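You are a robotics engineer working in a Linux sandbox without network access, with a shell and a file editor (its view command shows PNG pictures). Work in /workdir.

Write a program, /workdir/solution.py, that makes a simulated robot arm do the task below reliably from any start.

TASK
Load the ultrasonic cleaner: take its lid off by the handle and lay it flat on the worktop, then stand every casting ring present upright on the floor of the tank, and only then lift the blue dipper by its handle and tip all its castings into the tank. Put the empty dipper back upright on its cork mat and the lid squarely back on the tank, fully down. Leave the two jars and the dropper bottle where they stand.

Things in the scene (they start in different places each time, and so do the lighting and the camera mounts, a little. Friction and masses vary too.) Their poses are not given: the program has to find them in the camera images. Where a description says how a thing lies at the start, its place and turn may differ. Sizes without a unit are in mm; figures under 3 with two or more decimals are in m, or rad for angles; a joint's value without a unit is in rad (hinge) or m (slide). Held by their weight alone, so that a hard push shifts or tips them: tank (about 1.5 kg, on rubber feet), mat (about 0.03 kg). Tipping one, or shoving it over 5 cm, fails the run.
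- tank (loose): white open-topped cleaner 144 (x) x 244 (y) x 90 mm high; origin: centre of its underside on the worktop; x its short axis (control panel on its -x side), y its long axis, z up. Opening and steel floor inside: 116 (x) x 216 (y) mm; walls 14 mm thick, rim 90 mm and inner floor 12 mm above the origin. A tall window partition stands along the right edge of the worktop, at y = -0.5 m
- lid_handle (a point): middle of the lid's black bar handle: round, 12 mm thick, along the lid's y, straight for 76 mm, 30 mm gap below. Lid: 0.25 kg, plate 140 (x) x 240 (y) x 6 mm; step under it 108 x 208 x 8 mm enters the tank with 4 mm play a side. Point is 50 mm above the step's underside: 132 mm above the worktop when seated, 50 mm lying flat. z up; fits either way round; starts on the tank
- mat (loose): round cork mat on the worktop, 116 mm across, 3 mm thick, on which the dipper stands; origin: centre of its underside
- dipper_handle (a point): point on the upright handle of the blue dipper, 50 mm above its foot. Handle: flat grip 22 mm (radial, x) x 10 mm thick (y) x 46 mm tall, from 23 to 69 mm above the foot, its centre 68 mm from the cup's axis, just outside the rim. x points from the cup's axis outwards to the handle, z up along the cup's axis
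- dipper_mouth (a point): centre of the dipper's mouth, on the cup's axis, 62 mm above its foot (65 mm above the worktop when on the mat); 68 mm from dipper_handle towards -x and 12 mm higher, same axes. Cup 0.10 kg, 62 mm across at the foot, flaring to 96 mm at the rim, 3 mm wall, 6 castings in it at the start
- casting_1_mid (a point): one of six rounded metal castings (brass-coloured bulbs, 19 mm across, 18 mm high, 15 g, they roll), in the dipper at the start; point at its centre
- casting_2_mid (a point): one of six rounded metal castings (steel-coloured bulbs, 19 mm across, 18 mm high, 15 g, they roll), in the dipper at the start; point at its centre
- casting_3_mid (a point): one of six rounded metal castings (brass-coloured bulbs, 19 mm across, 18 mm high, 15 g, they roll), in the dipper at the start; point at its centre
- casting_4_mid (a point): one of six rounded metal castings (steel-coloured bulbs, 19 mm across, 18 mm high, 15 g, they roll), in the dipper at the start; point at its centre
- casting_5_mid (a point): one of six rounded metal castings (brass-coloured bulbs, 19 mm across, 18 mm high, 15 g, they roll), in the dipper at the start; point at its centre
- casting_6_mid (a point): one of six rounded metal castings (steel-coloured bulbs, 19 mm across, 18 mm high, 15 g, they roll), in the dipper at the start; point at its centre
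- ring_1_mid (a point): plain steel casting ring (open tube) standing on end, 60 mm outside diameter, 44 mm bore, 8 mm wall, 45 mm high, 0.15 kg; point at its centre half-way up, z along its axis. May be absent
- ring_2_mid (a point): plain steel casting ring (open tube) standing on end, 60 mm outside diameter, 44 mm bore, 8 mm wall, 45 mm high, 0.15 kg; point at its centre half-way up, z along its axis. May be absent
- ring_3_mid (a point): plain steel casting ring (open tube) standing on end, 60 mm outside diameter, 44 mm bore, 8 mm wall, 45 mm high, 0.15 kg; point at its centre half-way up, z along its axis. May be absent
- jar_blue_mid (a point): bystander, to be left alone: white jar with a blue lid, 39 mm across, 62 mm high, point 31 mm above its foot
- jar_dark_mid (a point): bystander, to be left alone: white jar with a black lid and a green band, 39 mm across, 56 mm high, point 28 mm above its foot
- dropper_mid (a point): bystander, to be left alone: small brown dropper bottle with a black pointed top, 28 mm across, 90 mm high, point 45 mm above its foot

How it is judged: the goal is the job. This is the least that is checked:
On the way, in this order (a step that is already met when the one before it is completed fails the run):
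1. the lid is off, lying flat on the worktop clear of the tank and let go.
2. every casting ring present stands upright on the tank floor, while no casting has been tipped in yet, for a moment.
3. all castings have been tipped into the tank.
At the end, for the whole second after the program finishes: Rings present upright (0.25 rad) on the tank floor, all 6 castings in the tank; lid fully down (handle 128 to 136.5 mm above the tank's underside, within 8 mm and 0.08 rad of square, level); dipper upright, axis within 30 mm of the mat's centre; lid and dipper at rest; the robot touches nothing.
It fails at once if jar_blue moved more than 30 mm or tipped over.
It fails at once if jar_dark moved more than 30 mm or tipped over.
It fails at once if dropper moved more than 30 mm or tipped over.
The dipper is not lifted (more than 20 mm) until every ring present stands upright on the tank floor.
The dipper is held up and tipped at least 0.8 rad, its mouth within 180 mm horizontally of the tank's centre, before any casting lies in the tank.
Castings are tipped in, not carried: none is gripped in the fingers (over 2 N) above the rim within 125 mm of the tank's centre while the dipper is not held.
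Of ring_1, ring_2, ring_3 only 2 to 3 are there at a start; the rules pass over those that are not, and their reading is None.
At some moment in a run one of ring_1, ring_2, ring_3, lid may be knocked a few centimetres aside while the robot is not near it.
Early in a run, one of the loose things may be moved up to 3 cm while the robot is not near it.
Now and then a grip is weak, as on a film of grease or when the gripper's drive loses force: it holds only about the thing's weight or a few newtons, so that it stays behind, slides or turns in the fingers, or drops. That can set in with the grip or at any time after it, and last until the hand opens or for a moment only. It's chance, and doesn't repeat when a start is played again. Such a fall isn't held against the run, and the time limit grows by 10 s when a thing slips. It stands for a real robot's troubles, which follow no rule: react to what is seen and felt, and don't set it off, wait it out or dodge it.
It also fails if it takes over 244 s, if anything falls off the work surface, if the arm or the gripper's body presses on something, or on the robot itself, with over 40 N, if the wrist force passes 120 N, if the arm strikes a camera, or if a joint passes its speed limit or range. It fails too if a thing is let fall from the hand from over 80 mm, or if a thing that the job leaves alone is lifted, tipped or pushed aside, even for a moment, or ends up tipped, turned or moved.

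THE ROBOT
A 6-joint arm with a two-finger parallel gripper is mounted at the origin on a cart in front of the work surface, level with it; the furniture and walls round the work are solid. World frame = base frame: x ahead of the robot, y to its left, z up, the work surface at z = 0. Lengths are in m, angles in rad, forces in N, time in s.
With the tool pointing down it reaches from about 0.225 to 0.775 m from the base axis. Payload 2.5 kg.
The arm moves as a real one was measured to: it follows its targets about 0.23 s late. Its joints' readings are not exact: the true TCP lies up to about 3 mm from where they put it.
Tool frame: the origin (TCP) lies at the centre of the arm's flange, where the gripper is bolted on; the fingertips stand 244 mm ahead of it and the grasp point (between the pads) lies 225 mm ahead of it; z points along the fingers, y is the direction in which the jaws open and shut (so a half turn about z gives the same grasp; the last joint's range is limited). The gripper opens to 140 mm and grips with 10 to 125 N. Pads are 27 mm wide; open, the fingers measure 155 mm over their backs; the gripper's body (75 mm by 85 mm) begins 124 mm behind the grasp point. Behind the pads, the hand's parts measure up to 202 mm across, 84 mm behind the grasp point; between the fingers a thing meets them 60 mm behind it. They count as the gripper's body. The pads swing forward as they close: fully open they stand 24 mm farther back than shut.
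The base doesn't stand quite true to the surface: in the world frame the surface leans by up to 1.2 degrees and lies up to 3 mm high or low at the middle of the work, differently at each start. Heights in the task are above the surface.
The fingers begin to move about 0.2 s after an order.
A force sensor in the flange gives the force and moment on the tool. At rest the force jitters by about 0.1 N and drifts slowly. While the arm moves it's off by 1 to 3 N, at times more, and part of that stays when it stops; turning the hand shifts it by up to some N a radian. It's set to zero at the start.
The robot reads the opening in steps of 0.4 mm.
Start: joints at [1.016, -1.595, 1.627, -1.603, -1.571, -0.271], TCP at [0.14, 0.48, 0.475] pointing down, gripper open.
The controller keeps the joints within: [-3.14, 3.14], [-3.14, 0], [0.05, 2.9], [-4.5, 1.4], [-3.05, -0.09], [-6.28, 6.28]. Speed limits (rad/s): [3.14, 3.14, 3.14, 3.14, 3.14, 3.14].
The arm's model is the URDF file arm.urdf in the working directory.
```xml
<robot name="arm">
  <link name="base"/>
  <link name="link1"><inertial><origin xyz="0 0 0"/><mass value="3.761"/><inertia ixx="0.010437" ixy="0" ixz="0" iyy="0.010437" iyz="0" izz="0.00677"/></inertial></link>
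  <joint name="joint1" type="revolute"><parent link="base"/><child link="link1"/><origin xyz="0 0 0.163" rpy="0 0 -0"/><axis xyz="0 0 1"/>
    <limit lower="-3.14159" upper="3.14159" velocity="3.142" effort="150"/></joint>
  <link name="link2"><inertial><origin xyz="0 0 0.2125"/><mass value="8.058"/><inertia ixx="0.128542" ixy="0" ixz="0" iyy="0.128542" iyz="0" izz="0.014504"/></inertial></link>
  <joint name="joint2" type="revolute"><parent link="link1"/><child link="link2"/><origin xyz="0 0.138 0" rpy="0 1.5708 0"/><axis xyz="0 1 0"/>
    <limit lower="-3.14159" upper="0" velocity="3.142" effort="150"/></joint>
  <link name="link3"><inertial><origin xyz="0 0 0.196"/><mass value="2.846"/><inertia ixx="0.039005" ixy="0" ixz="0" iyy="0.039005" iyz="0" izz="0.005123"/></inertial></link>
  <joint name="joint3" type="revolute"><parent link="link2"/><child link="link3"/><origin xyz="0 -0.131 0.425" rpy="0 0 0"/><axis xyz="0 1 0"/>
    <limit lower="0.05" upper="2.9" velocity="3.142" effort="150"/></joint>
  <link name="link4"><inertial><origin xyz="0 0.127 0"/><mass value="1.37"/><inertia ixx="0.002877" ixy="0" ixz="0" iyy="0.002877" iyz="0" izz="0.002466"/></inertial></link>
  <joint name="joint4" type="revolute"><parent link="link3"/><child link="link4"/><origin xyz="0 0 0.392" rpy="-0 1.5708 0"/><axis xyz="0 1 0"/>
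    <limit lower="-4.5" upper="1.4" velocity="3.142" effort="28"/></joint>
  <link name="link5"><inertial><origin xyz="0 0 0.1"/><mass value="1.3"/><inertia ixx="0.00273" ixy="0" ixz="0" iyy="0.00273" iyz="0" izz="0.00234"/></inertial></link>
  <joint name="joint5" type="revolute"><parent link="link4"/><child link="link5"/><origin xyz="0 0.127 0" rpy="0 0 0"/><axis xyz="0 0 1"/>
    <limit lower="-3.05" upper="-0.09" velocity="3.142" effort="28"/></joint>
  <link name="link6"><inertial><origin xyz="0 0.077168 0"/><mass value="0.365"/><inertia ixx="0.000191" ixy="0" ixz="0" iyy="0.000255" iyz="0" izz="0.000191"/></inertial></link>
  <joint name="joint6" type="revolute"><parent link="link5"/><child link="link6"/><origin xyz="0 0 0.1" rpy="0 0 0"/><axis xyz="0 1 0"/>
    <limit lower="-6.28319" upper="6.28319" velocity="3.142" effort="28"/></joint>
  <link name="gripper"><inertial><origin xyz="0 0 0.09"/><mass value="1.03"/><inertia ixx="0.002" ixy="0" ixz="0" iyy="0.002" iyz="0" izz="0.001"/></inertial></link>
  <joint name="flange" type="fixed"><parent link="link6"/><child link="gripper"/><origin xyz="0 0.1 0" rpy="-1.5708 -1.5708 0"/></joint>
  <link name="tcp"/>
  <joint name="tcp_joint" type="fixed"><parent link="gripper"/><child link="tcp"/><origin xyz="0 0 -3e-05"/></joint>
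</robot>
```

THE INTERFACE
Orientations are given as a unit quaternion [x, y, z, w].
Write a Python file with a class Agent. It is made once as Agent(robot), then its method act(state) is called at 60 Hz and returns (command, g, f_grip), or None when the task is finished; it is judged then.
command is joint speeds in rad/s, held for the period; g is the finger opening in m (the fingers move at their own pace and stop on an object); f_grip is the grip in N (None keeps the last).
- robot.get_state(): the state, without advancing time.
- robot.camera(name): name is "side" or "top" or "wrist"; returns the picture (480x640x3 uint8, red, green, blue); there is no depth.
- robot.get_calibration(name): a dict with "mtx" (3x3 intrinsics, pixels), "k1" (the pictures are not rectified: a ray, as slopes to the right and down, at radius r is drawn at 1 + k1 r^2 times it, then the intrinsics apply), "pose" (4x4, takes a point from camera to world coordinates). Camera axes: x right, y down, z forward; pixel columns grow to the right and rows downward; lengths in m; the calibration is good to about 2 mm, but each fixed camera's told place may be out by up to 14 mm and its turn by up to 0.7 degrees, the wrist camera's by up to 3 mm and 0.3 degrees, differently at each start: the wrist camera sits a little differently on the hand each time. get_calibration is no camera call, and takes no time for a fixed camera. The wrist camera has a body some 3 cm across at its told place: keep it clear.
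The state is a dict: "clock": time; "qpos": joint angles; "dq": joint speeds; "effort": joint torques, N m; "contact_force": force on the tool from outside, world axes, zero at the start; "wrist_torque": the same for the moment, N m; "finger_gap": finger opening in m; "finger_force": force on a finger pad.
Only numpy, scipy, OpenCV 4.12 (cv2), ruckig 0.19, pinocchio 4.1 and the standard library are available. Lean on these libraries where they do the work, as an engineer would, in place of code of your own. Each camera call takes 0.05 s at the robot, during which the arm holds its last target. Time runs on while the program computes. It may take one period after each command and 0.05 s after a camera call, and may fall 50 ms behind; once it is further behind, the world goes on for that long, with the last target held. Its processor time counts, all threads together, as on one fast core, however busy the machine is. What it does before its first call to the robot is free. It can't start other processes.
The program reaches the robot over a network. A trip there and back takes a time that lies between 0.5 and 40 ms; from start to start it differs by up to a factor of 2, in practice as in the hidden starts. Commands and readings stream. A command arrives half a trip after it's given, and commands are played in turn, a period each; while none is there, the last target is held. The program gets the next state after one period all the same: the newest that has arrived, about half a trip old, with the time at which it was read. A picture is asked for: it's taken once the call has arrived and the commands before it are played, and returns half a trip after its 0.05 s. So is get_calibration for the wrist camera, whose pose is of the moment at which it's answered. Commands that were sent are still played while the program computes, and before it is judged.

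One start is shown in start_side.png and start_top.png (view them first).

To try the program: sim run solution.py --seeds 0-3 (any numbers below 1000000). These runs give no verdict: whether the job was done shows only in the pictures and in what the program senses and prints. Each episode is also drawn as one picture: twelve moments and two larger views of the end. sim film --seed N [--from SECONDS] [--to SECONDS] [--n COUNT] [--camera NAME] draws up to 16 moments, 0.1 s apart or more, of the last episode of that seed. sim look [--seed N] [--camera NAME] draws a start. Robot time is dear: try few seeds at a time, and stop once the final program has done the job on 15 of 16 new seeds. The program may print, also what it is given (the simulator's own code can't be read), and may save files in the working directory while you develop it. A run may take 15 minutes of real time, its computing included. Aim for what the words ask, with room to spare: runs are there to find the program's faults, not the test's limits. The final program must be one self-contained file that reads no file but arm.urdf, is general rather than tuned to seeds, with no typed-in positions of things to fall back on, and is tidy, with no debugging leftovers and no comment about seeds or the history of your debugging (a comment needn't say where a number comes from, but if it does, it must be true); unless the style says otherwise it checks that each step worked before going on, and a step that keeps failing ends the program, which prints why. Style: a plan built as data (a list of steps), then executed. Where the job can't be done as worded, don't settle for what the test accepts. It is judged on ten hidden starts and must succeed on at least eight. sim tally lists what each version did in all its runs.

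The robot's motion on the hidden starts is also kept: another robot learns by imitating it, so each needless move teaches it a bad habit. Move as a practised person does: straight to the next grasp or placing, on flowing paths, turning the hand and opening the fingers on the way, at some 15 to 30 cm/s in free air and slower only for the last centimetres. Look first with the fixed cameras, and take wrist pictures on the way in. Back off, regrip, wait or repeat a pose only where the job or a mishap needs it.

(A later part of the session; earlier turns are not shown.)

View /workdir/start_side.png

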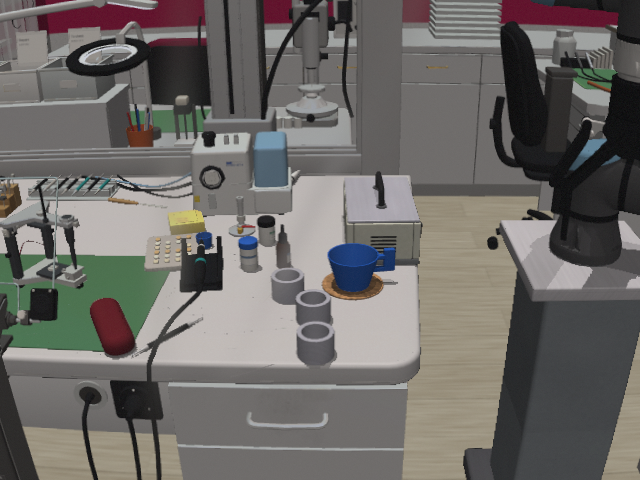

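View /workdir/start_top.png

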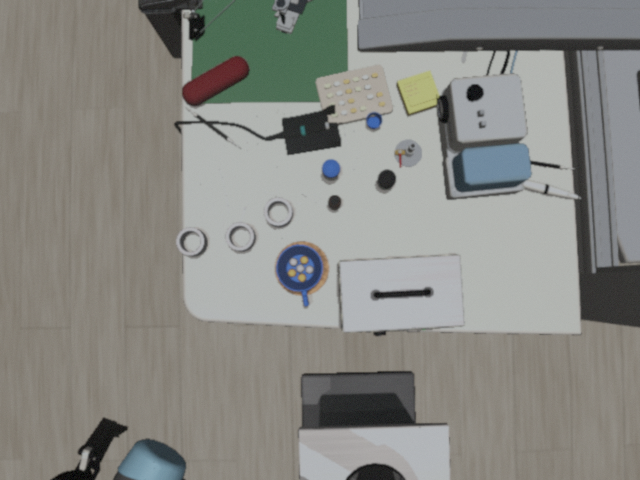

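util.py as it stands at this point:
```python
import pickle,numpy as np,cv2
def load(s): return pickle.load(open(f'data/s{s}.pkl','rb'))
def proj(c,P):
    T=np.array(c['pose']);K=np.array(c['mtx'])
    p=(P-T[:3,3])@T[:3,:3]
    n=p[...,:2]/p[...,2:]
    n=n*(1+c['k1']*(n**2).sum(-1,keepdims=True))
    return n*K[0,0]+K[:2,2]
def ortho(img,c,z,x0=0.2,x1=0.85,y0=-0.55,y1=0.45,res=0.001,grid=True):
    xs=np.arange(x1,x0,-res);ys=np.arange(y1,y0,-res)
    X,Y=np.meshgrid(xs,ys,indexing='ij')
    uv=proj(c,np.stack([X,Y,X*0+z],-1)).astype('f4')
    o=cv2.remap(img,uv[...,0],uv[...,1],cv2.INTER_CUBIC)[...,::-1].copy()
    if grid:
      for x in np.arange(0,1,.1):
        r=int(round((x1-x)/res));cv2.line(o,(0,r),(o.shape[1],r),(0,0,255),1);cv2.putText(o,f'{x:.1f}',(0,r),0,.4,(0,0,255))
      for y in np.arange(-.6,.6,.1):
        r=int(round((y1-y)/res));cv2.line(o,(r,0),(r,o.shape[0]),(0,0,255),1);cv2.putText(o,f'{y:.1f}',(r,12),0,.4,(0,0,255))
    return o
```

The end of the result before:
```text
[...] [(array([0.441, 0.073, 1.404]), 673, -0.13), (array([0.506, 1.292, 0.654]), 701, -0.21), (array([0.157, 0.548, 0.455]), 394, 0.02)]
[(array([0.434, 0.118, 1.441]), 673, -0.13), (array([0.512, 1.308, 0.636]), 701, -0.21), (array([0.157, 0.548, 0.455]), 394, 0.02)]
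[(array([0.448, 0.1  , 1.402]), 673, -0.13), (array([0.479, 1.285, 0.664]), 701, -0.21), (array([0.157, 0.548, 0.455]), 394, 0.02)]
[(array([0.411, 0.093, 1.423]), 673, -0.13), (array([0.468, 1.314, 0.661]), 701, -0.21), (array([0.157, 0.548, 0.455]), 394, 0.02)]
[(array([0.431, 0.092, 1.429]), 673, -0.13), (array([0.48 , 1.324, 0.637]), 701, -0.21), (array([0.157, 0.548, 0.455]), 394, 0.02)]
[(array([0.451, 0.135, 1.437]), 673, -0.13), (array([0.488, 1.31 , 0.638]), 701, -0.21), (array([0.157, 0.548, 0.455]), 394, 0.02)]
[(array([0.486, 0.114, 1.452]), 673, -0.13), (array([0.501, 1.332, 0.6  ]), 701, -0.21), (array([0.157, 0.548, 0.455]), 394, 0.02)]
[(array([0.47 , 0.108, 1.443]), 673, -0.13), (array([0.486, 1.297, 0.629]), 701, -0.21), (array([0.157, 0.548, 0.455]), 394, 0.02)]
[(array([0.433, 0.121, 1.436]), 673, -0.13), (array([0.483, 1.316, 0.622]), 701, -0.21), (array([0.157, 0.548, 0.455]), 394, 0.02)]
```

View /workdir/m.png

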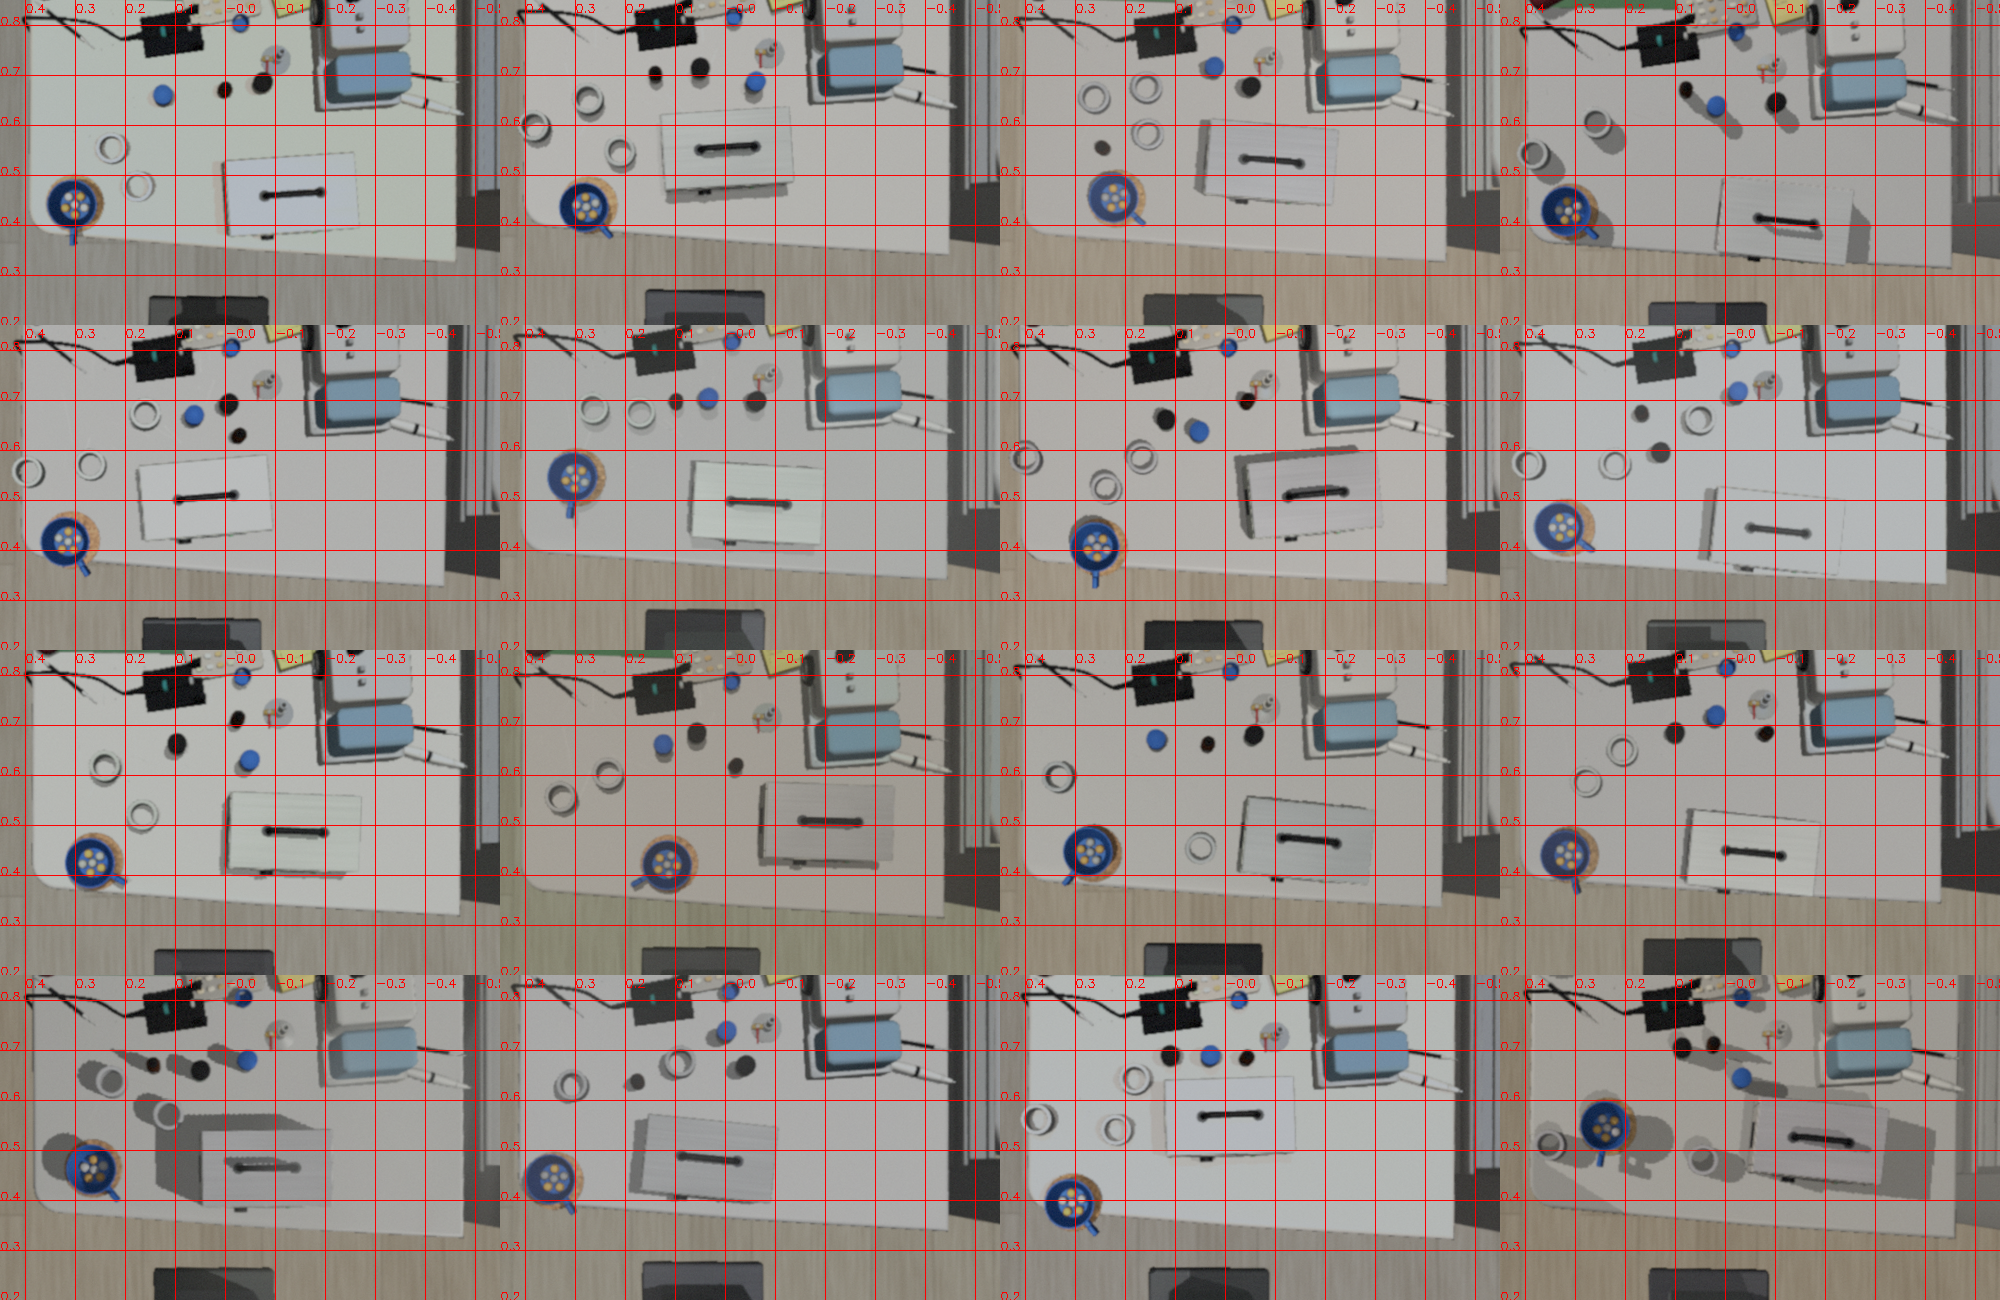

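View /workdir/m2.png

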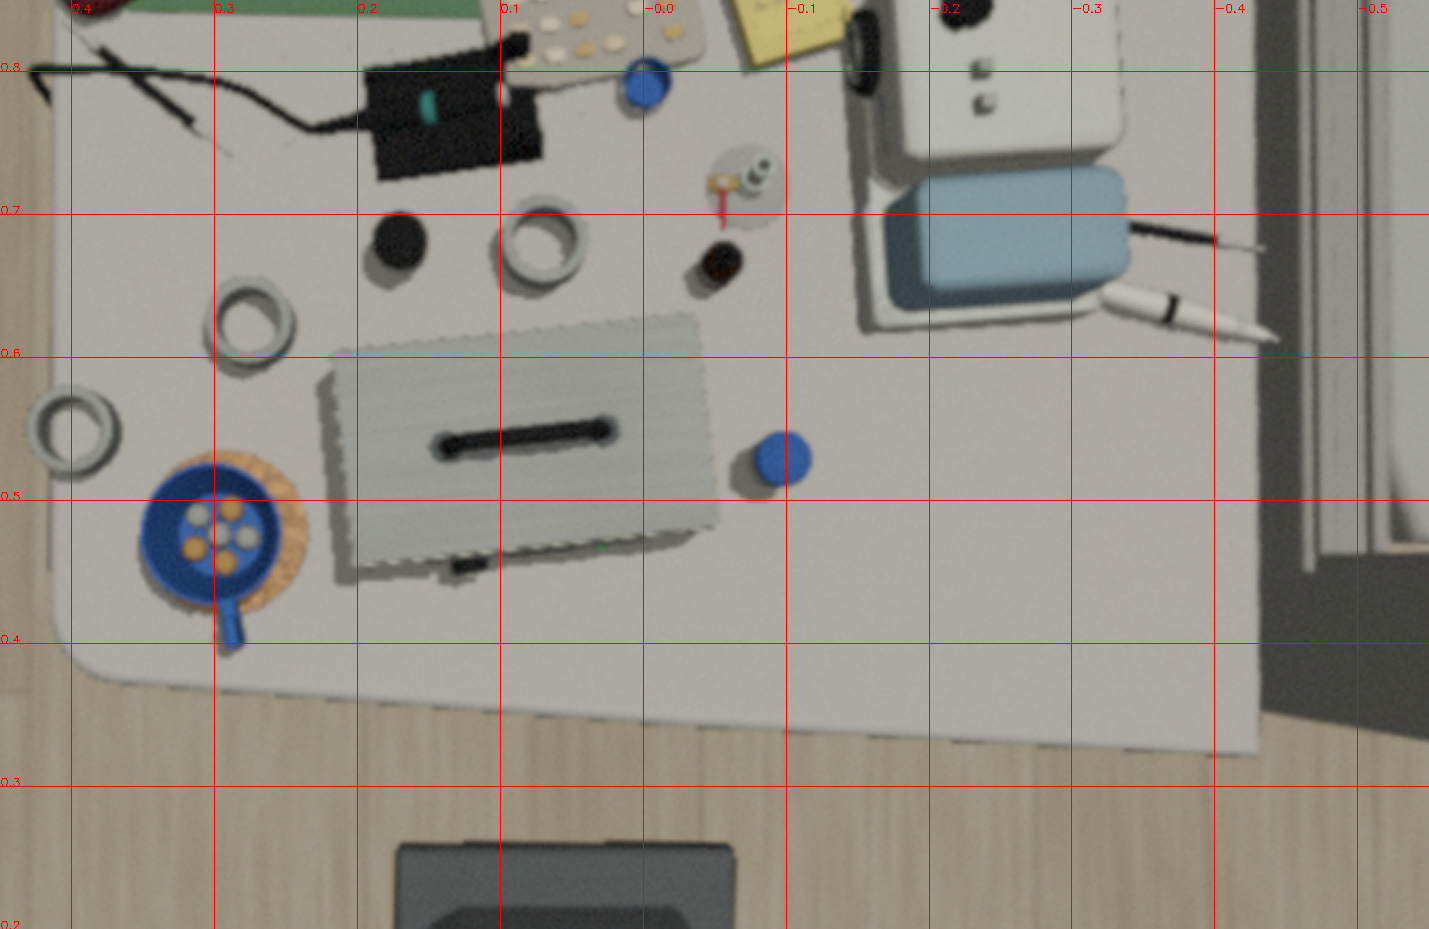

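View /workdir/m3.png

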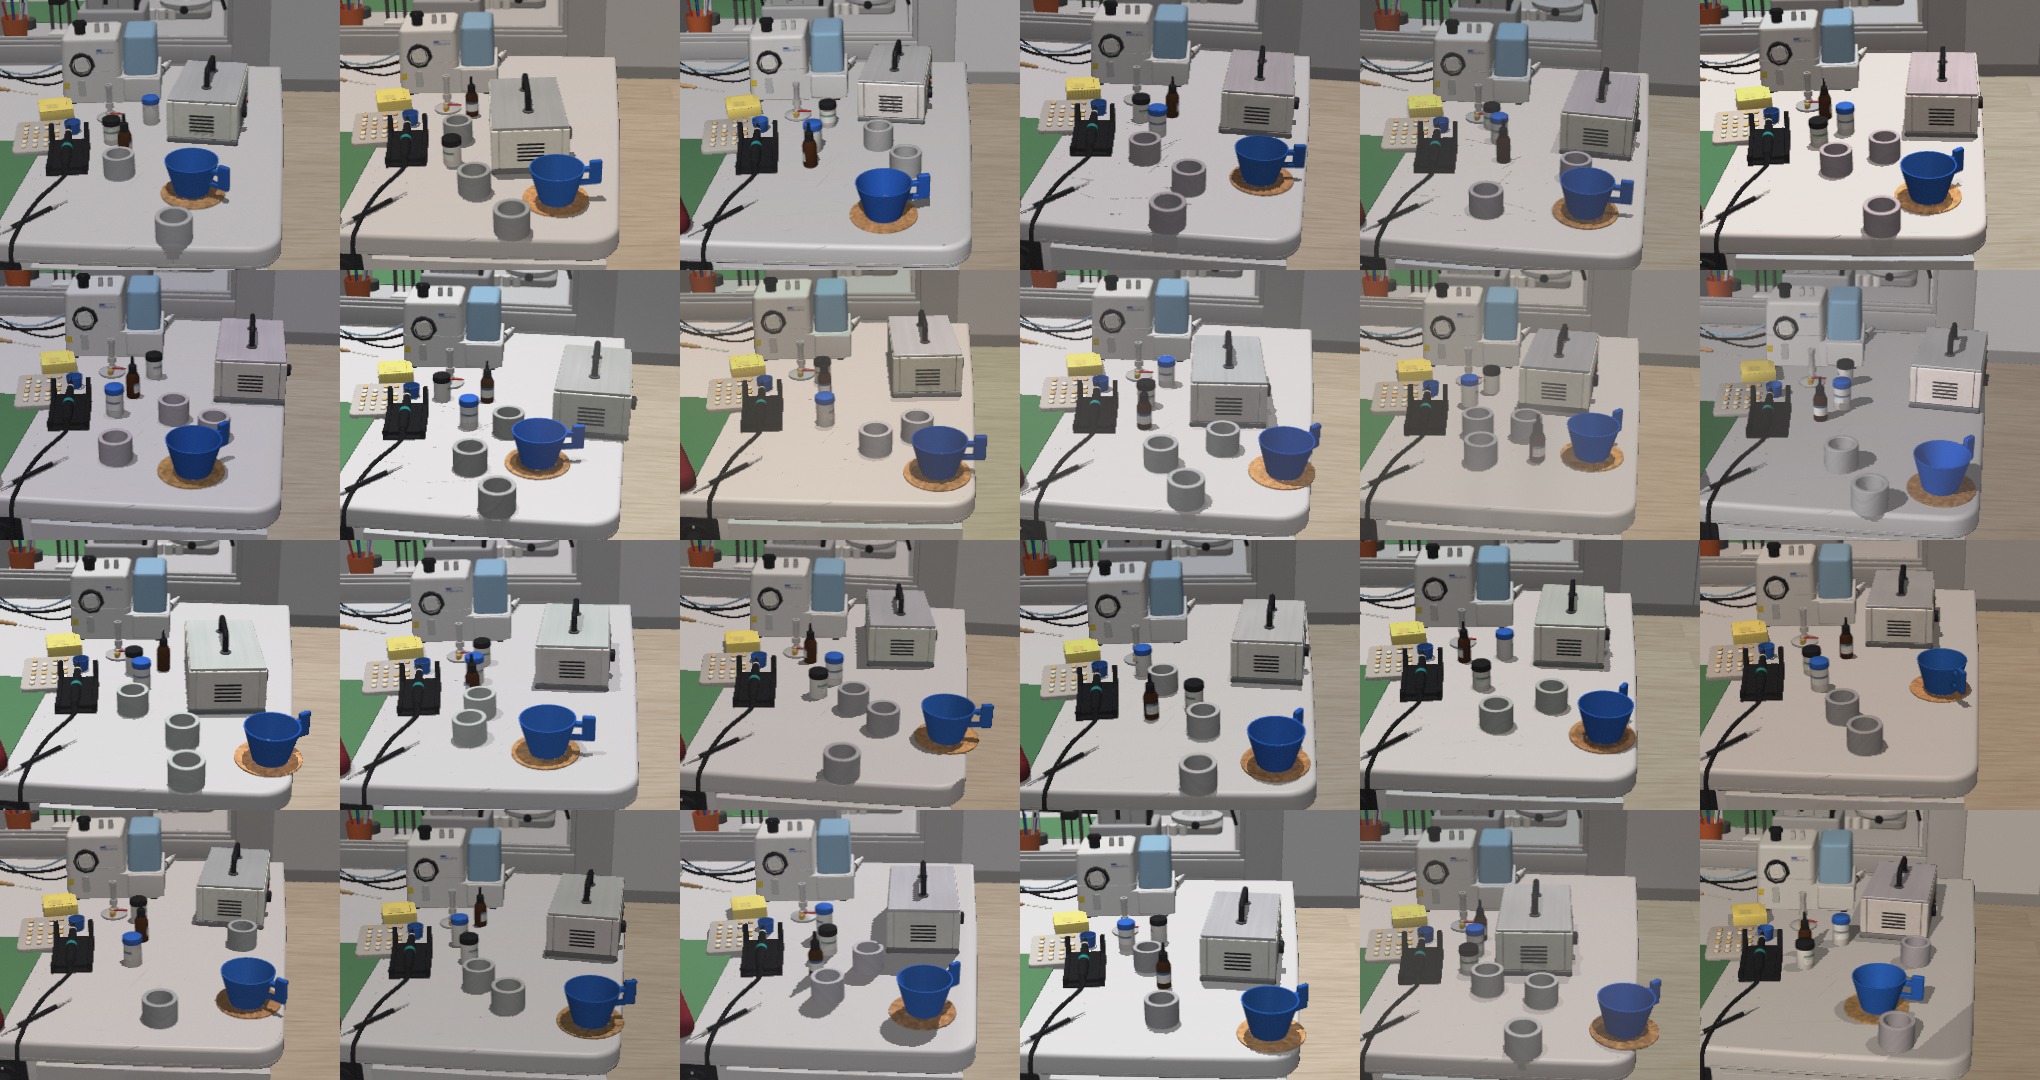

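```bash
cd /workdir; python -c "
from util import *
o=[ortho(*load(s)['top'],0.045,x0=.33,x1=.78,y0=-.15,y1=.45,res=0.001,grid=False) for s in (20,23,11,8,19,6)]
cv2.imwrite('m.png',np.vstack([np.hstack(o[i:i+3]) for i in range(0,6,3)]))
o=[cv2.resize(np.hstack([load(s)['wrist'][0][250:340,150:220,::-1],load(s)['wrist'][0][250:340,440:510,::-1]]),None,fx=4,fy=4,interpolation=cv2.INTER_NEAREST) for s in range(9)]
cv2.imwrite('m2.png',np.clip(np.vstack([np.hstack(o[i:i+3]) for i in range(0,9,3)])*2.,0,255))
o=[cv2.resize(load(s)['side'][0][260:380,280:460,::-1],None,fx=5,fy=5,interpolation=cv2.INTER_CUBIC) for s in (1,8)]
cv2.imwrite('m3.png',np.hstack(o))
import pinocchio as pin
m=pin.buildModelFromUrdf('arm.urdf');D=m.createData()
np.set_printoptions(precision=5,suppress=True)
for s in range(4):
  d=load(s);pin.framesForwardKinematics(m,D,np.array(d['state']['qpos']));T=D.oMf[m.getFrameId('tcp')].homogeneous
  print(np.linalg.inv(T)@d['wrist'][1]['pose'],d['wrist'][1]['mtx'],d['state']['qpos'])
print(T)
"
```

View /workdir/m.png

View /workdir/m2.png

View /workdir/m3.png

```text
[[-0.00001 -0.97723 -0.21219  0.06982]
 [ 1.      -0.00008  0.00028 -0.00249]
 [-0.00029 -0.21219  0.97723  0.01983]
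 [ 0.       0.       0.       1.     ]] [[394.47278   0.      321.59079]
 [  0.      394.47278 237.71777]
 [  0.        0.        1.     ]] [ 1.01573 -1.59445  1.62721 -1.6035  -1.57081 -0.27128]
[[ 0.00002 -0.97721 -0.21226  0.06984]
 [ 1.      -0.00004  0.00027 -0.00249]
 [-0.00027 -0.21226  0.97721  0.01987]
 [ 0.       0.       0.       1.     ]] [[394.47278   0.      321.59079]
 [  0.      394.47278 237.71777]
 [  0.        0.        1.     ]] [ 1.0157  -1.59451  1.6272  -1.6035  -1.57081 -0.27127]
[[ 0.00006 -0.97721 -0.2123   0.06984]
 [ 1.       0.00001  0.00024 -0.00253]
 [-0.00023 -0.2123   0.97721  0.01988]
 [ 0.       0.       0.       1.     ]] [[394.47278   0.      321.59079]
 [  0.      394.47278 237.71777]
 [  0.        0.        1.     ]] [ 1.01564 -1.59452  1.62719 -1.60352 -1.57084 -0.2713 ]
[[-0.00001 -0.97721 -0.2123   0.06983]
 [ 1.      -0.00007  0.00026 -0.00249]
 [-0.00027 -0.2123   0.97721  0.01988]
 [ 0.       0.       0.       1.     ]] [[394.47278   0.      321.59079]
 [  0.      394.47278 237.71777]
 [  0.        0.        1.     ]] [ 1.0157  -1.59451  1.62719 -1.60352 -1.5708  -0.27131]
[[ 0.27999  0.96     0.00003  0.14   ]
 [ 0.96    -0.27999  0.00003  0.48001]
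 [ 0.00004  0.00002 -1.       0.47511]
 [ 0.       0.       0.       1.     ]]
[ WARN:0@1.034] global loadsave.cpp:1063 imwrite_ Unsupported depth image for selected encoder is fallbacked to CV_8U.
```

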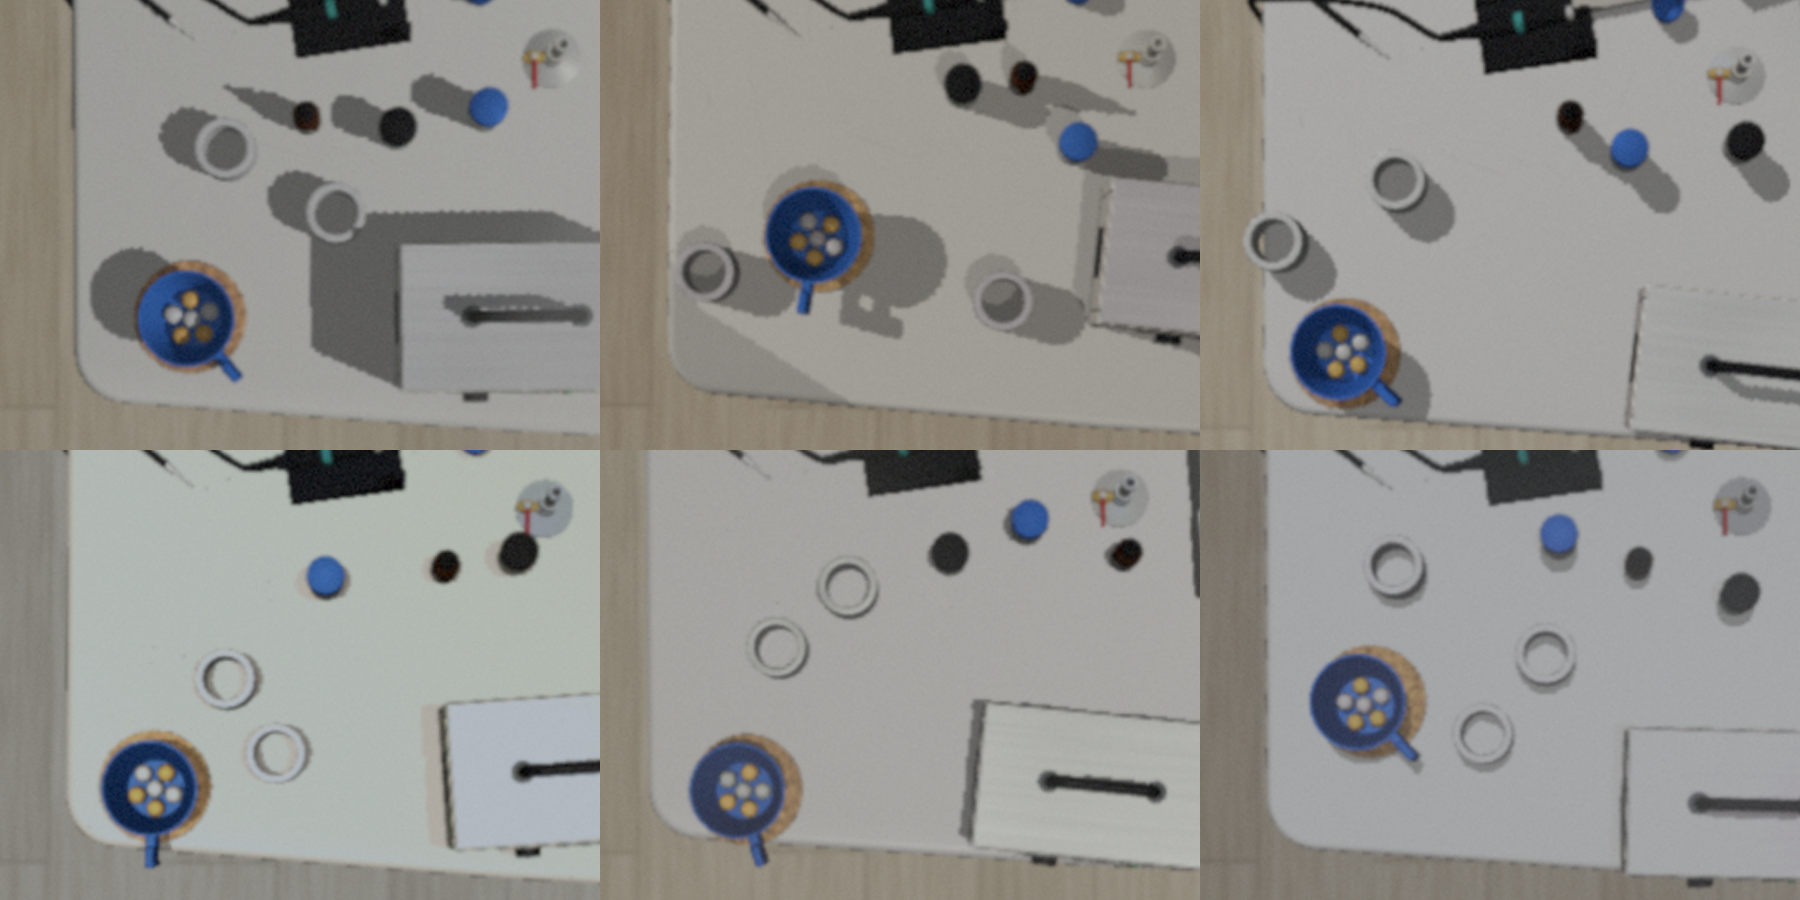

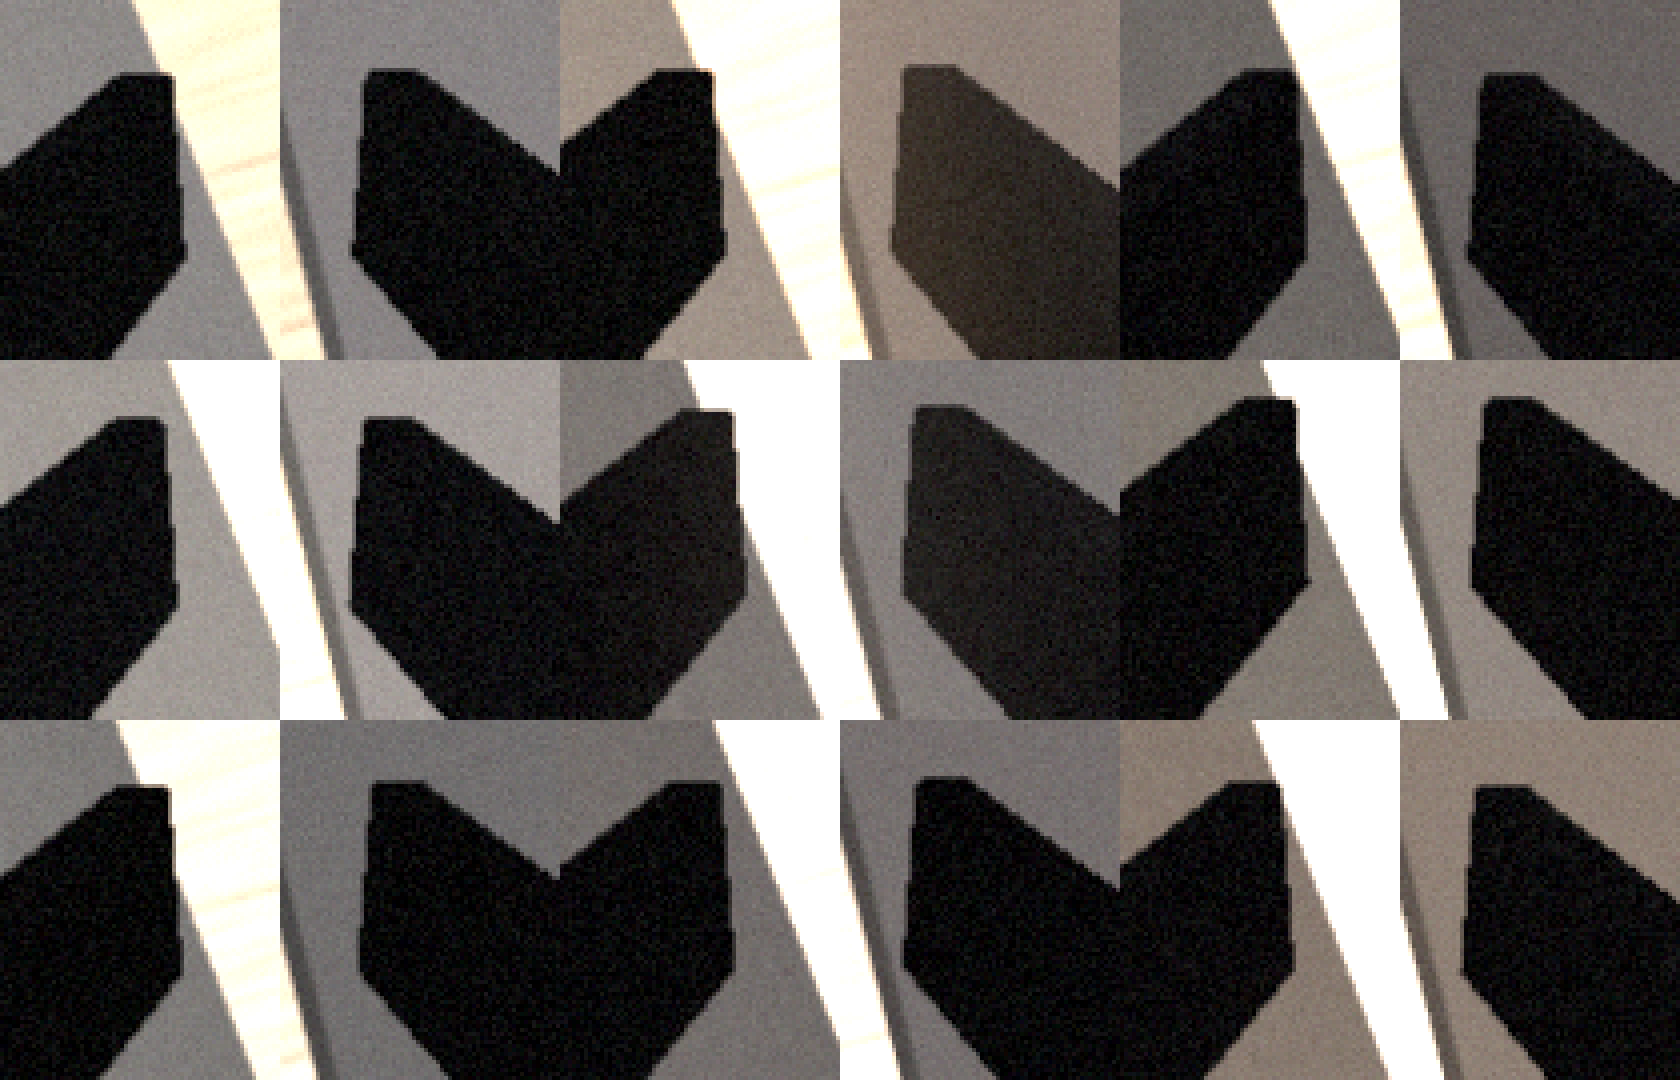

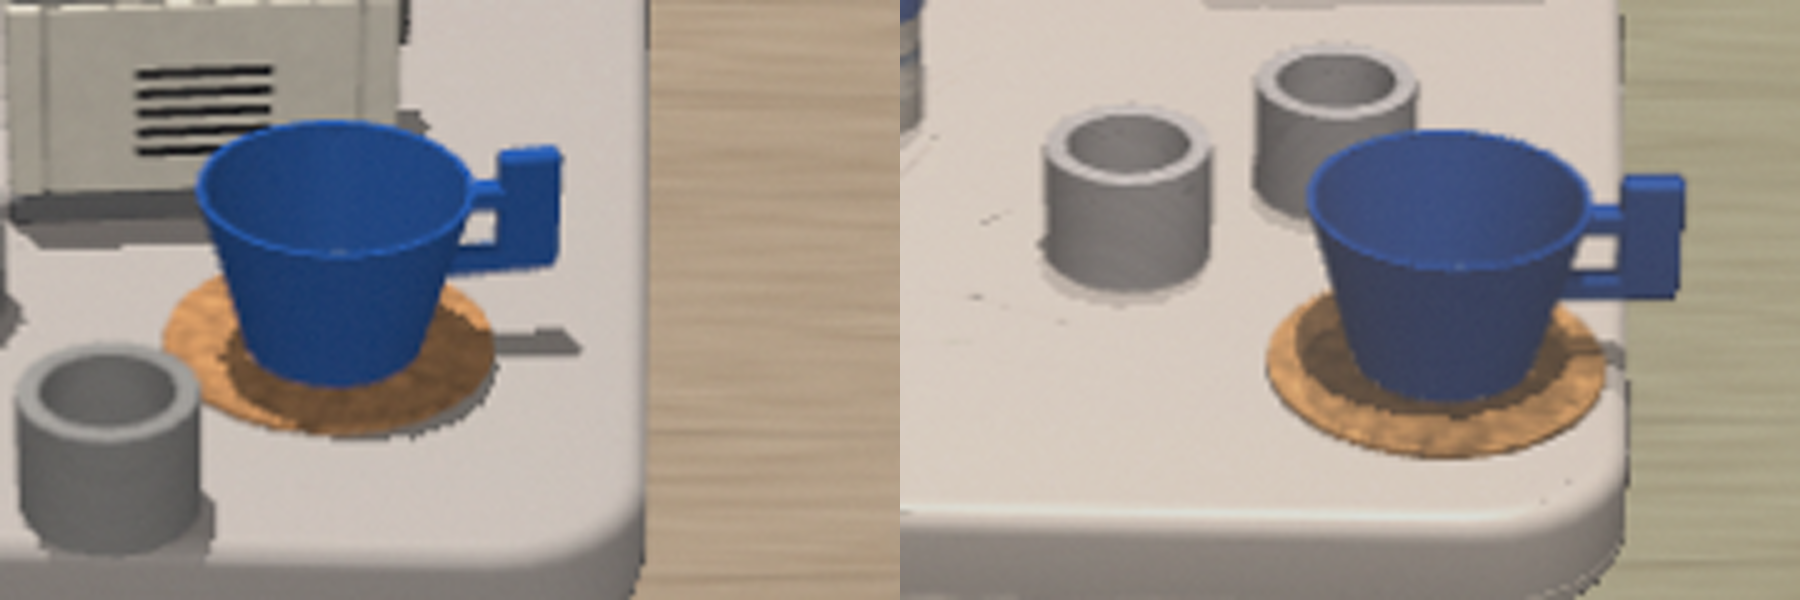

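```bash
cd /workdir; cat > t1.py <<'E'
from util import *
import time
class Plan:
    def __init__(s,img,c,z,lo,hi,res):
        s.lo=np.array(lo);s.res=res
        X,Y=np.meshgrid(np.arange(lo[0],hi[0],res),np.arange(lo[1],hi[1],res),indexing='ij')
        uv=proj(c,np.stack([X,Y,X*0+z],-1)).astype('f4')
        s.rgb=cv2.remap(img,uv[...,0],uv[...,1],cv2.INTER_LINEAR).astype('f4')
        s.g=np.log(s.rgb.mean(-1)+10)
def contrast(g,res,A,B,cap):
    A=np.rint(A/res).astype(int);B=np.rint(B/res).astype(int)
    m=max(abs(A).max(),abs(B).max());p=np.pad(g,m,mode='edge');h,w=g.shape
    t=np.zeros_like(g)
    for a,b in zip(A+m,B+m):
        t+=np.clip(p[a[0]:a[0]+h,a[1]:a[1]+w]-p[b[0]:b[0]+h,b[1]:b[1]+w],-cap,cap)
    return t/len(A)/cap
def peaks(sc,P,n,r):
    sc=sc.copy();o=[]
    for i in range(n):
        k=np.unravel_index(sc.argmax(),sc.shape);o.append(np.r_[P.lo+np.array(k)*P.res,sc[k]])
        cv2.circle(sc,(int(k[1]),int(k[0])),int(r/P.res),-9,-1)
    return np.array(o)
np.set_printoptions(precision=3,suppress=True,linewidth=200)
a=np.linspace(0,2*np.pi,32,endpoint=False);U=np.c_[np.cos(a),np.sin(a)]
if __name__=='__main__':
  for s in range(24):
    img,c=load(s)['top'];t=time.time()
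    P=Plan(img,c,.045,(.3,-.45),(.8,.47),.0015)
    s1=contrast(P.g,P.res,U*.026,U*.0195,.08);s2=contrast(P.g,P.res,U*.026,U*.0325,.08)
    pk=peaks((s1+s2)/2,P,5,.05)
    print(s,pk[:,2],pk[:,:2].ravel(),round(time.time()-t,2))
  for s in range(24):
    img,c=load(s)['top'];t=time.time()
    P=Plan(img,c,.135,(.3,-.45),(.8,.47),.002)
    l=np.linspace(-.05,.05,11);B=np.r_[np.c_[l*0,l],np.c_[l*0,l],[[0,-.05],[0,.05]]*4];A=np.r_[np.c_[l*0+.016,l],np.c_[l*0-.016,l],[[0,-.075],[0,.075]]*2,[[0,-.095],[0,.095]]*2]
    S=[];ys=np.arange(-.5,.51,.05)
    for y in ys:
        R=np.array([[np.cos(y),np.sin(y)],[-np.sin(y),np.cos(y)]]);S.append(contrast(P.g,P.res,A@R,B@R,.7))
    S=np.array(S);pk=peaks(S.max(0),P,2,.06);print(s,pk.ravel(),ys[np.unravel_index(S.argmax(),S.shape)[0]].round(2),round(time.time()-t,2))
E
python t1.py
```

```text
0 [0.594 0.455 0.433 0.431 0.414] [ 0.564  0.38   0.528  0.263  0.787  0.102  0.681  0.162  0.66  -0.203] 0.05
1 [0.472 0.468 0.443 0.433 0.424] [ 0.547  0.393  0.441  0.308  0.765  0.123  0.754  0.173  0.517 -0.074] 0.05
2 [0.464 0.434 0.394 0.391 0.391] [ 0.513  0.306  0.556  0.046  0.79   0.106  0.562  0.3    0.667 -0.2  ] 0.04
3 [0.526 0.467 0.45  0.424 0.424] [ 0.595  0.366  0.66   0.049  0.78   0.093  0.704 -0.011  0.796  0.147] 0.04
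4 [0.56  0.441 0.434 0.416 0.394] [ 0.765  0.106  0.78   0.158  0.778 -0.014  0.642 -0.195  0.676 -0.045] 0.04
5 [0.745 0.692 0.62  0.459 0.425] [ 0.553  0.138  0.55   0.377  0.639  0.189  0.651 -0.198  0.776  0.105] 0.04
6 [0.557 0.507 0.497 0.411 0.369] [ 0.496  0.168  0.666  0.258  0.578  0.105  0.66  -0.206  0.514  0.247] 0.04
7 [0.472 0.472 0.459 0.394 0.346] [ 0.783  0.108  0.661 -0.2    0.578  0.38   0.492  0.196  0.558  0.235] 0.04
8 [0.75  0.74  0.429 0.399 0.397] [ 0.477  0.176  0.552  0.225  0.776  0.097  0.678 -0.071  0.657 -0.209] 0.04
9 [0.564 0.451 0.442 0.405 0.384] [ 0.595  0.377  0.796  0.111  0.67  -0.197  0.399  0.27   0.681 -0.054] 0.04
10 [0.532 0.464 0.447 0.414 0.396] [ 0.579  0.152  0.654 -0.194  0.67   0.156  0.784  0.112  0.651  0.257] 0.04
11 [0.908 0.634 0.545 0.454 0.425] [ 0.54   0.38   0.603  0.258  0.756  0.105  0.778  0.158  0.641 -0.198] 0.05
12 [0.842 0.841 0.76  0.524 0.435] [0.553 0.389 0.667 0.159 0.567 0.267 0.78  0.115 0.397 0.293] 0.06
13 [0.745 0.697 0.426 0.395 0.347] [ 0.67   0.17   0.679  0.261  0.669 -0.192  0.696  0.037  0.69  -0.054] 0.06
14 [0.795 0.699 0.626 0.533 0.41 ] [0.579 0.393 0.581 0.167 0.52  0.235 0.778 0.123 0.79  0.173] 0.05
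15 [0.789 0.71  0.578 0.427 0.403] [ 0.57   0.387  0.57   0.216  0.658  0.051  0.655 -0.194  0.708 -0.023] 0.05
16 [0.546 0.502 0.412 0.408 0.396] [ 0.519  0.165  0.77   0.093  0.613  0.238  0.649 -0.211  0.786  0.147] 0.04
17 [0.445 0.444 0.438 0.428 0.379] [ 0.387  0.129  0.641 -0.189  0.774 -0.008  0.762  0.115  0.655  0.123] 0.04
18 [0.484 0.457 0.457 0.435 0.378] [ 0.67  -0.051  0.78   0.114  0.661  0.135  0.658 -0.186  0.411  0.24 ] 0.04
19 [0.528 0.471 0.453 0.426 0.42 ] [ 0.645  0.202  0.676  0.1    0.417  0.275  0.789  0.123  0.667 -0.183] 0.04
20 [0.799 0.799 0.53  0.512 0.483] [0.569 0.114 0.633 0.225 0.781 0.094 0.47  0.282 0.652 0.051] 0.04
21 [0.444 0.431 0.404 0.384 0.366] [ 0.424  0.319  0.625  0.302  0.711 -0.186  0.663 -0.036  0.799  0.118] 0.04
22 [0.885 0.832 0.824 0.414 0.408] [0.559 0.37  0.538 0.216 0.639 0.18  0.774 0.102 0.764 0.152] 0.05
23 [0.762 0.694 0.472 0.435 0.414] [ 0.48   0.046  0.508  0.348  0.777  0.096  0.517  0.235  0.654 -0.209] 0.04
0 [ 0.512 -0.092  1.     0.788  0.32   0.892] -0.2 0.11
1 [0.534 0.084 1.    0.768 0.328 0.964] 0.05 0.11
2 [ 0.516 -0.182  1.     0.648 -0.236  0.994] -0.15 0.11
3 [ 0.456 -0.094  1.     0.776  0.308  0.956] -0.1 0.11
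4 [ 0.444 -0.05   1.     0.768  0.32   0.949] -0.2 0.11
5 [ 0.434 -0.064  1.     0.632 -0.236  0.995] -0.15 0.11
6 [ 0.424 -0.094  1.     0.776  0.308  0.938] -0.1 0.11
7 [ 0.42  -0.002  1.     0.642 -0.236  0.95 ] -0.15 0.12
8 [ 0.458 -0.11   1.     0.638 -0.242  0.967] -0.05 0.12
9 [ 0.544  0.002  1.     0.652 -0.23   0.992] -0.05 0.12
10 [ 0.522 -0.082  1.     0.778  0.316  0.904] -0.15 0.11
11 [ 0.408 -0.102  1.     0.622 -0.236  0.983] -0.2 0.12
12 [ 0.496  0.04   1.     0.636 -0.226  0.98 ] -0.0 0.11
13 [ 0.492 -0.056  1.     0.792  0.32   0.77 ] -0.1 0.11
14 [ 0.504 -0.158  1.     0.77   0.326  0.921] -0.0 0.11
15 [ 0.438 -0.092  1.     0.638 -0.232  0.904] -0.15 0.11
16 [ 0.48  -0.124  1.     0.632 -0.248  0.996] -0.1 0.11
17 [ 0.5   -0.186  1.     0.764  0.32   0.902] -0.1 0.11
18 [ 0.462 -0.148  1.     0.778  0.334  0.908] -0.2 0.11
19 [ 0.44  -0.048  1.     0.648 -0.22   0.959] -0.15 0.11
20 [ 0.774  0.322  0.949  0.466 -0.054  0.924] -0.05 0.12
21 [ 0.48   0.036  1.     0.654 -0.228  0.999] -0.15 0.12
22 [ 0.56  -0.004  1.     0.778  0.316  0.966] -0.05 0.11
23 [ 0.512 -0.17   1.     0.78   0.324  0.957] -0.15 0.11
```

```bash
cd /workdir; cat > t2.py <<'E'
from t1 import *
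def field(P,eps,sig=.8):
    g=cv2.GaussianBlur(P.g,(0,0),sig)
    gx=cv2.Sobel(g,-1,0,1,ksize=3)/8;gy=cv2.Sobel(g,-1,1,0,ksize=3)/8
    n=gx*gx+gy*gy+eps**2
    return (gx*gx-gy*gy)/n,2*gx*gy/n
def match(P,F,pts,nrm):
    ij=np.rint(pts/P.res).astype(int);m=abs(ij).max();out=0
    for f,w in zip(F,(nrm[:,0]**2-nrm[:,1]**2,2*nrm[:,0]*nrm[:,1])):
        k=np.zeros((2*m+1,2*m+1),'f4');np.add.at(k,tuple((ij+m).T),w/len(w))
        out=out+cv2.filter2D(f,-1,k,borderType=cv2.BORDER_CONSTANT)
    return out
a=np.linspace(0,2*np.pi,96,endpoint=False);U=np.c_[np.cos(a),np.sin(a)]
if __name__=='__main__':
  for s in range(24):
    img,c=load(s)['top'];t=time.time()
    P=Plan(img,c,.045,(.3,-.45),(.8,.47),.001)
    F=field(P,.006)
    sc=(match(P,F,U*.0215,U)+match(P,F,U*.0305,U))/2
    sat=(P.rgb.max(-1)-P.rgb.min(-1))/(P.rgb.max(-1)+1)
    bad=((sat>.3)|(P.g<np.median(P.g)-.5)).astype('f4')
    k=np.zeros((61,61),'f4');cv2.circle(k,(30,30),26,1,3);b=cv2.filter2D(bad,-1,k/k.sum())
    s1=contrast(P.g,P.res,U[::3]*.026,U[::3]*.0195,.08);
    pk=peaks(sc-b,P,5,.05)
    ij=np.rint((pk[:,:2]-P.lo)/P.res).astype(int)
    print(s,pk[:,2],s1[tuple(ij.T)],pk[:4,:2].ravel(),round(time.time()-t,2))
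E
python t2.py
```

```text
0 [0.763 0.732 0.58  0.533 0.373] [0.567 0.434 1.    1.    0.735] [ 0.682  0.164  0.565  0.379  0.715  0.021  0.644 -0.079] 0.79
1 [0.827 0.787 0.709 0.558 0.483] [0.174 0.247 0.229 1.    1.   ] [0.622 0.269 0.677 0.069 0.55  0.391 0.674 0.169] 0.77
2 [0.838 0.792 0.489 0.343 0.331] [ 0.438  0.375  1.     0.9   -0.518] [ 0.556  0.05   0.501  0.16   0.669 -0.049  0.688  0.069] 0.65
3 [0.798 0.774 0.731 0.516 0.488] [0.288 0.266 0.32  1.    1.   ] [ 0.576  0.252  0.669  0.156  0.597  0.365  0.706 -0.013] 0.64
4 [0.78  0.718 0.523 0.461 0.278] [0.224 0.305 1.    0.999 0.36 ] [ 0.49   0.162  0.644  0.293  0.657  0.021  0.68  -0.044] 0.64
5 [0.8   0.776 0.763 0.578 0.563] [0.619 0.549 0.337 1.    1.   ] [0.555 0.135 0.641 0.186 0.549 0.377 0.684 0.086] 0.64
6 [0.795 0.722 0.656 0.578 0.528] [-0.722 -0.669  0.55   1.     1.   ] [ 0.488  0.166  0.568  0.102  0.668  0.257  0.636 -0.09 ] 0.65
7 [0.816 0.798 0.741 0.611 0.578] [0.17  0.149 0.193 1.    0.968] [0.586 0.115 0.639 0.258 0.578 0.377 0.662 0.104] 0.66
8 [0.8   0.743 0.575 0.482 0.369] [-0.596  0.28   0.999  1.     0.306] [ 0.479  0.168  0.549  0.226  0.654  0.126  0.677 -0.067] 0.65
9 [0.751 0.717 0.693 0.508 0.482] [0.369 0.448 0.43  1.    1.   ] [0.598 0.376 0.548 0.21  0.65  0.272 0.702 0.053] 0.65
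10 [0.829 0.808 0.806 0.577 0.563] [-0.107  0.136  0.404  1.     0.996] [ 0.577  0.15   0.67   0.152  0.653  0.259  0.671 -0.046] 0.64
11 [0.857 0.734 0.458 0.458 0.324] [1.    1.    0.971 1.    0.772] [ 0.541  0.377  0.602  0.256  0.629  0.021  0.638 -0.094] 0.64
12 [0.752 0.732 0.686 0.551 0.54 ] [0.308 0.429 0.403 1.    1.   ] [ 0.551  0.389  0.565  0.268  0.666  0.156  0.684 -0.002] 0.65
13 [0.757 0.658 0.492 0.49  0.357] [-0.568 -0.639  1.     0.986  0.012] [ 0.664  0.166  0.672  0.253  0.69  -0.058  0.697  0.034] 0.81
14 [0.897 0.862 0.761 0.55  0.467] [0.149 0.571 0.592 0.996 1.   ] [0.577 0.164 0.518 0.234 0.577 0.393 0.656 0.118] 0.64
15 [0.768 0.729 0.63  0.566 0.56 ] [-0.557  0.392  0.392  1.     0.997] [0.566 0.222 0.572 0.384 0.657 0.048 0.592 0.127] 0.64
16 [0.781 0.707 0.569 0.532 0.413] [0.586 0.507 1.    1.    0.178] [ 0.52   0.167  0.616  0.238  0.655  0.098  0.621 -0.041] 0.66
17 [0.773 0.749 0.551 0.514 0.367] [0.388 0.396 1.    1.    0.116] [0.555 0.325 0.601 0.232 0.676 0.059 0.653 0.124] 0.64
18 [0.816 0.791 0.493 0.451 0.326] [0.258 0.405 1.    1.    0.122] [ 0.45   0.053  0.592  0.331  0.665  0.137  0.673 -0.054] 0.66
19 [0.775 0.772 0.53  0.51  0.399] [0.457 0.466 1.    0.974 0.089] [0.584 0.276 0.646 0.2   0.709 0.021 0.68  0.099] 0.63
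20 [0.852 0.814 0.526 0.412 0.349] [1.    0.949 1.    0.966 0.768] [ 0.634  0.224  0.57   0.115  0.653  0.053  0.669 -0.036] 0.64
21 [0.823 0.814 0.487 0.451 0.402] [0.425 0.355 1.    1.    0.102] [ 0.628  0.299  0.673  0.09   0.662 -0.034  0.727  0.002] 0.66
22 [0.753 0.752 0.729 0.63  0.542] [0.788 0.55  0.905 0.964 0.963] [0.56  0.369 0.536 0.217 0.64  0.179 0.681 0.112] 0.68
23 [0.821 0.686 0.53  0.414 0.356] [1.    1.    1.    0.962 0.315] [ 0.479  0.048  0.509  0.345  0.698  0.088  0.639 -0.028] 0.64
```

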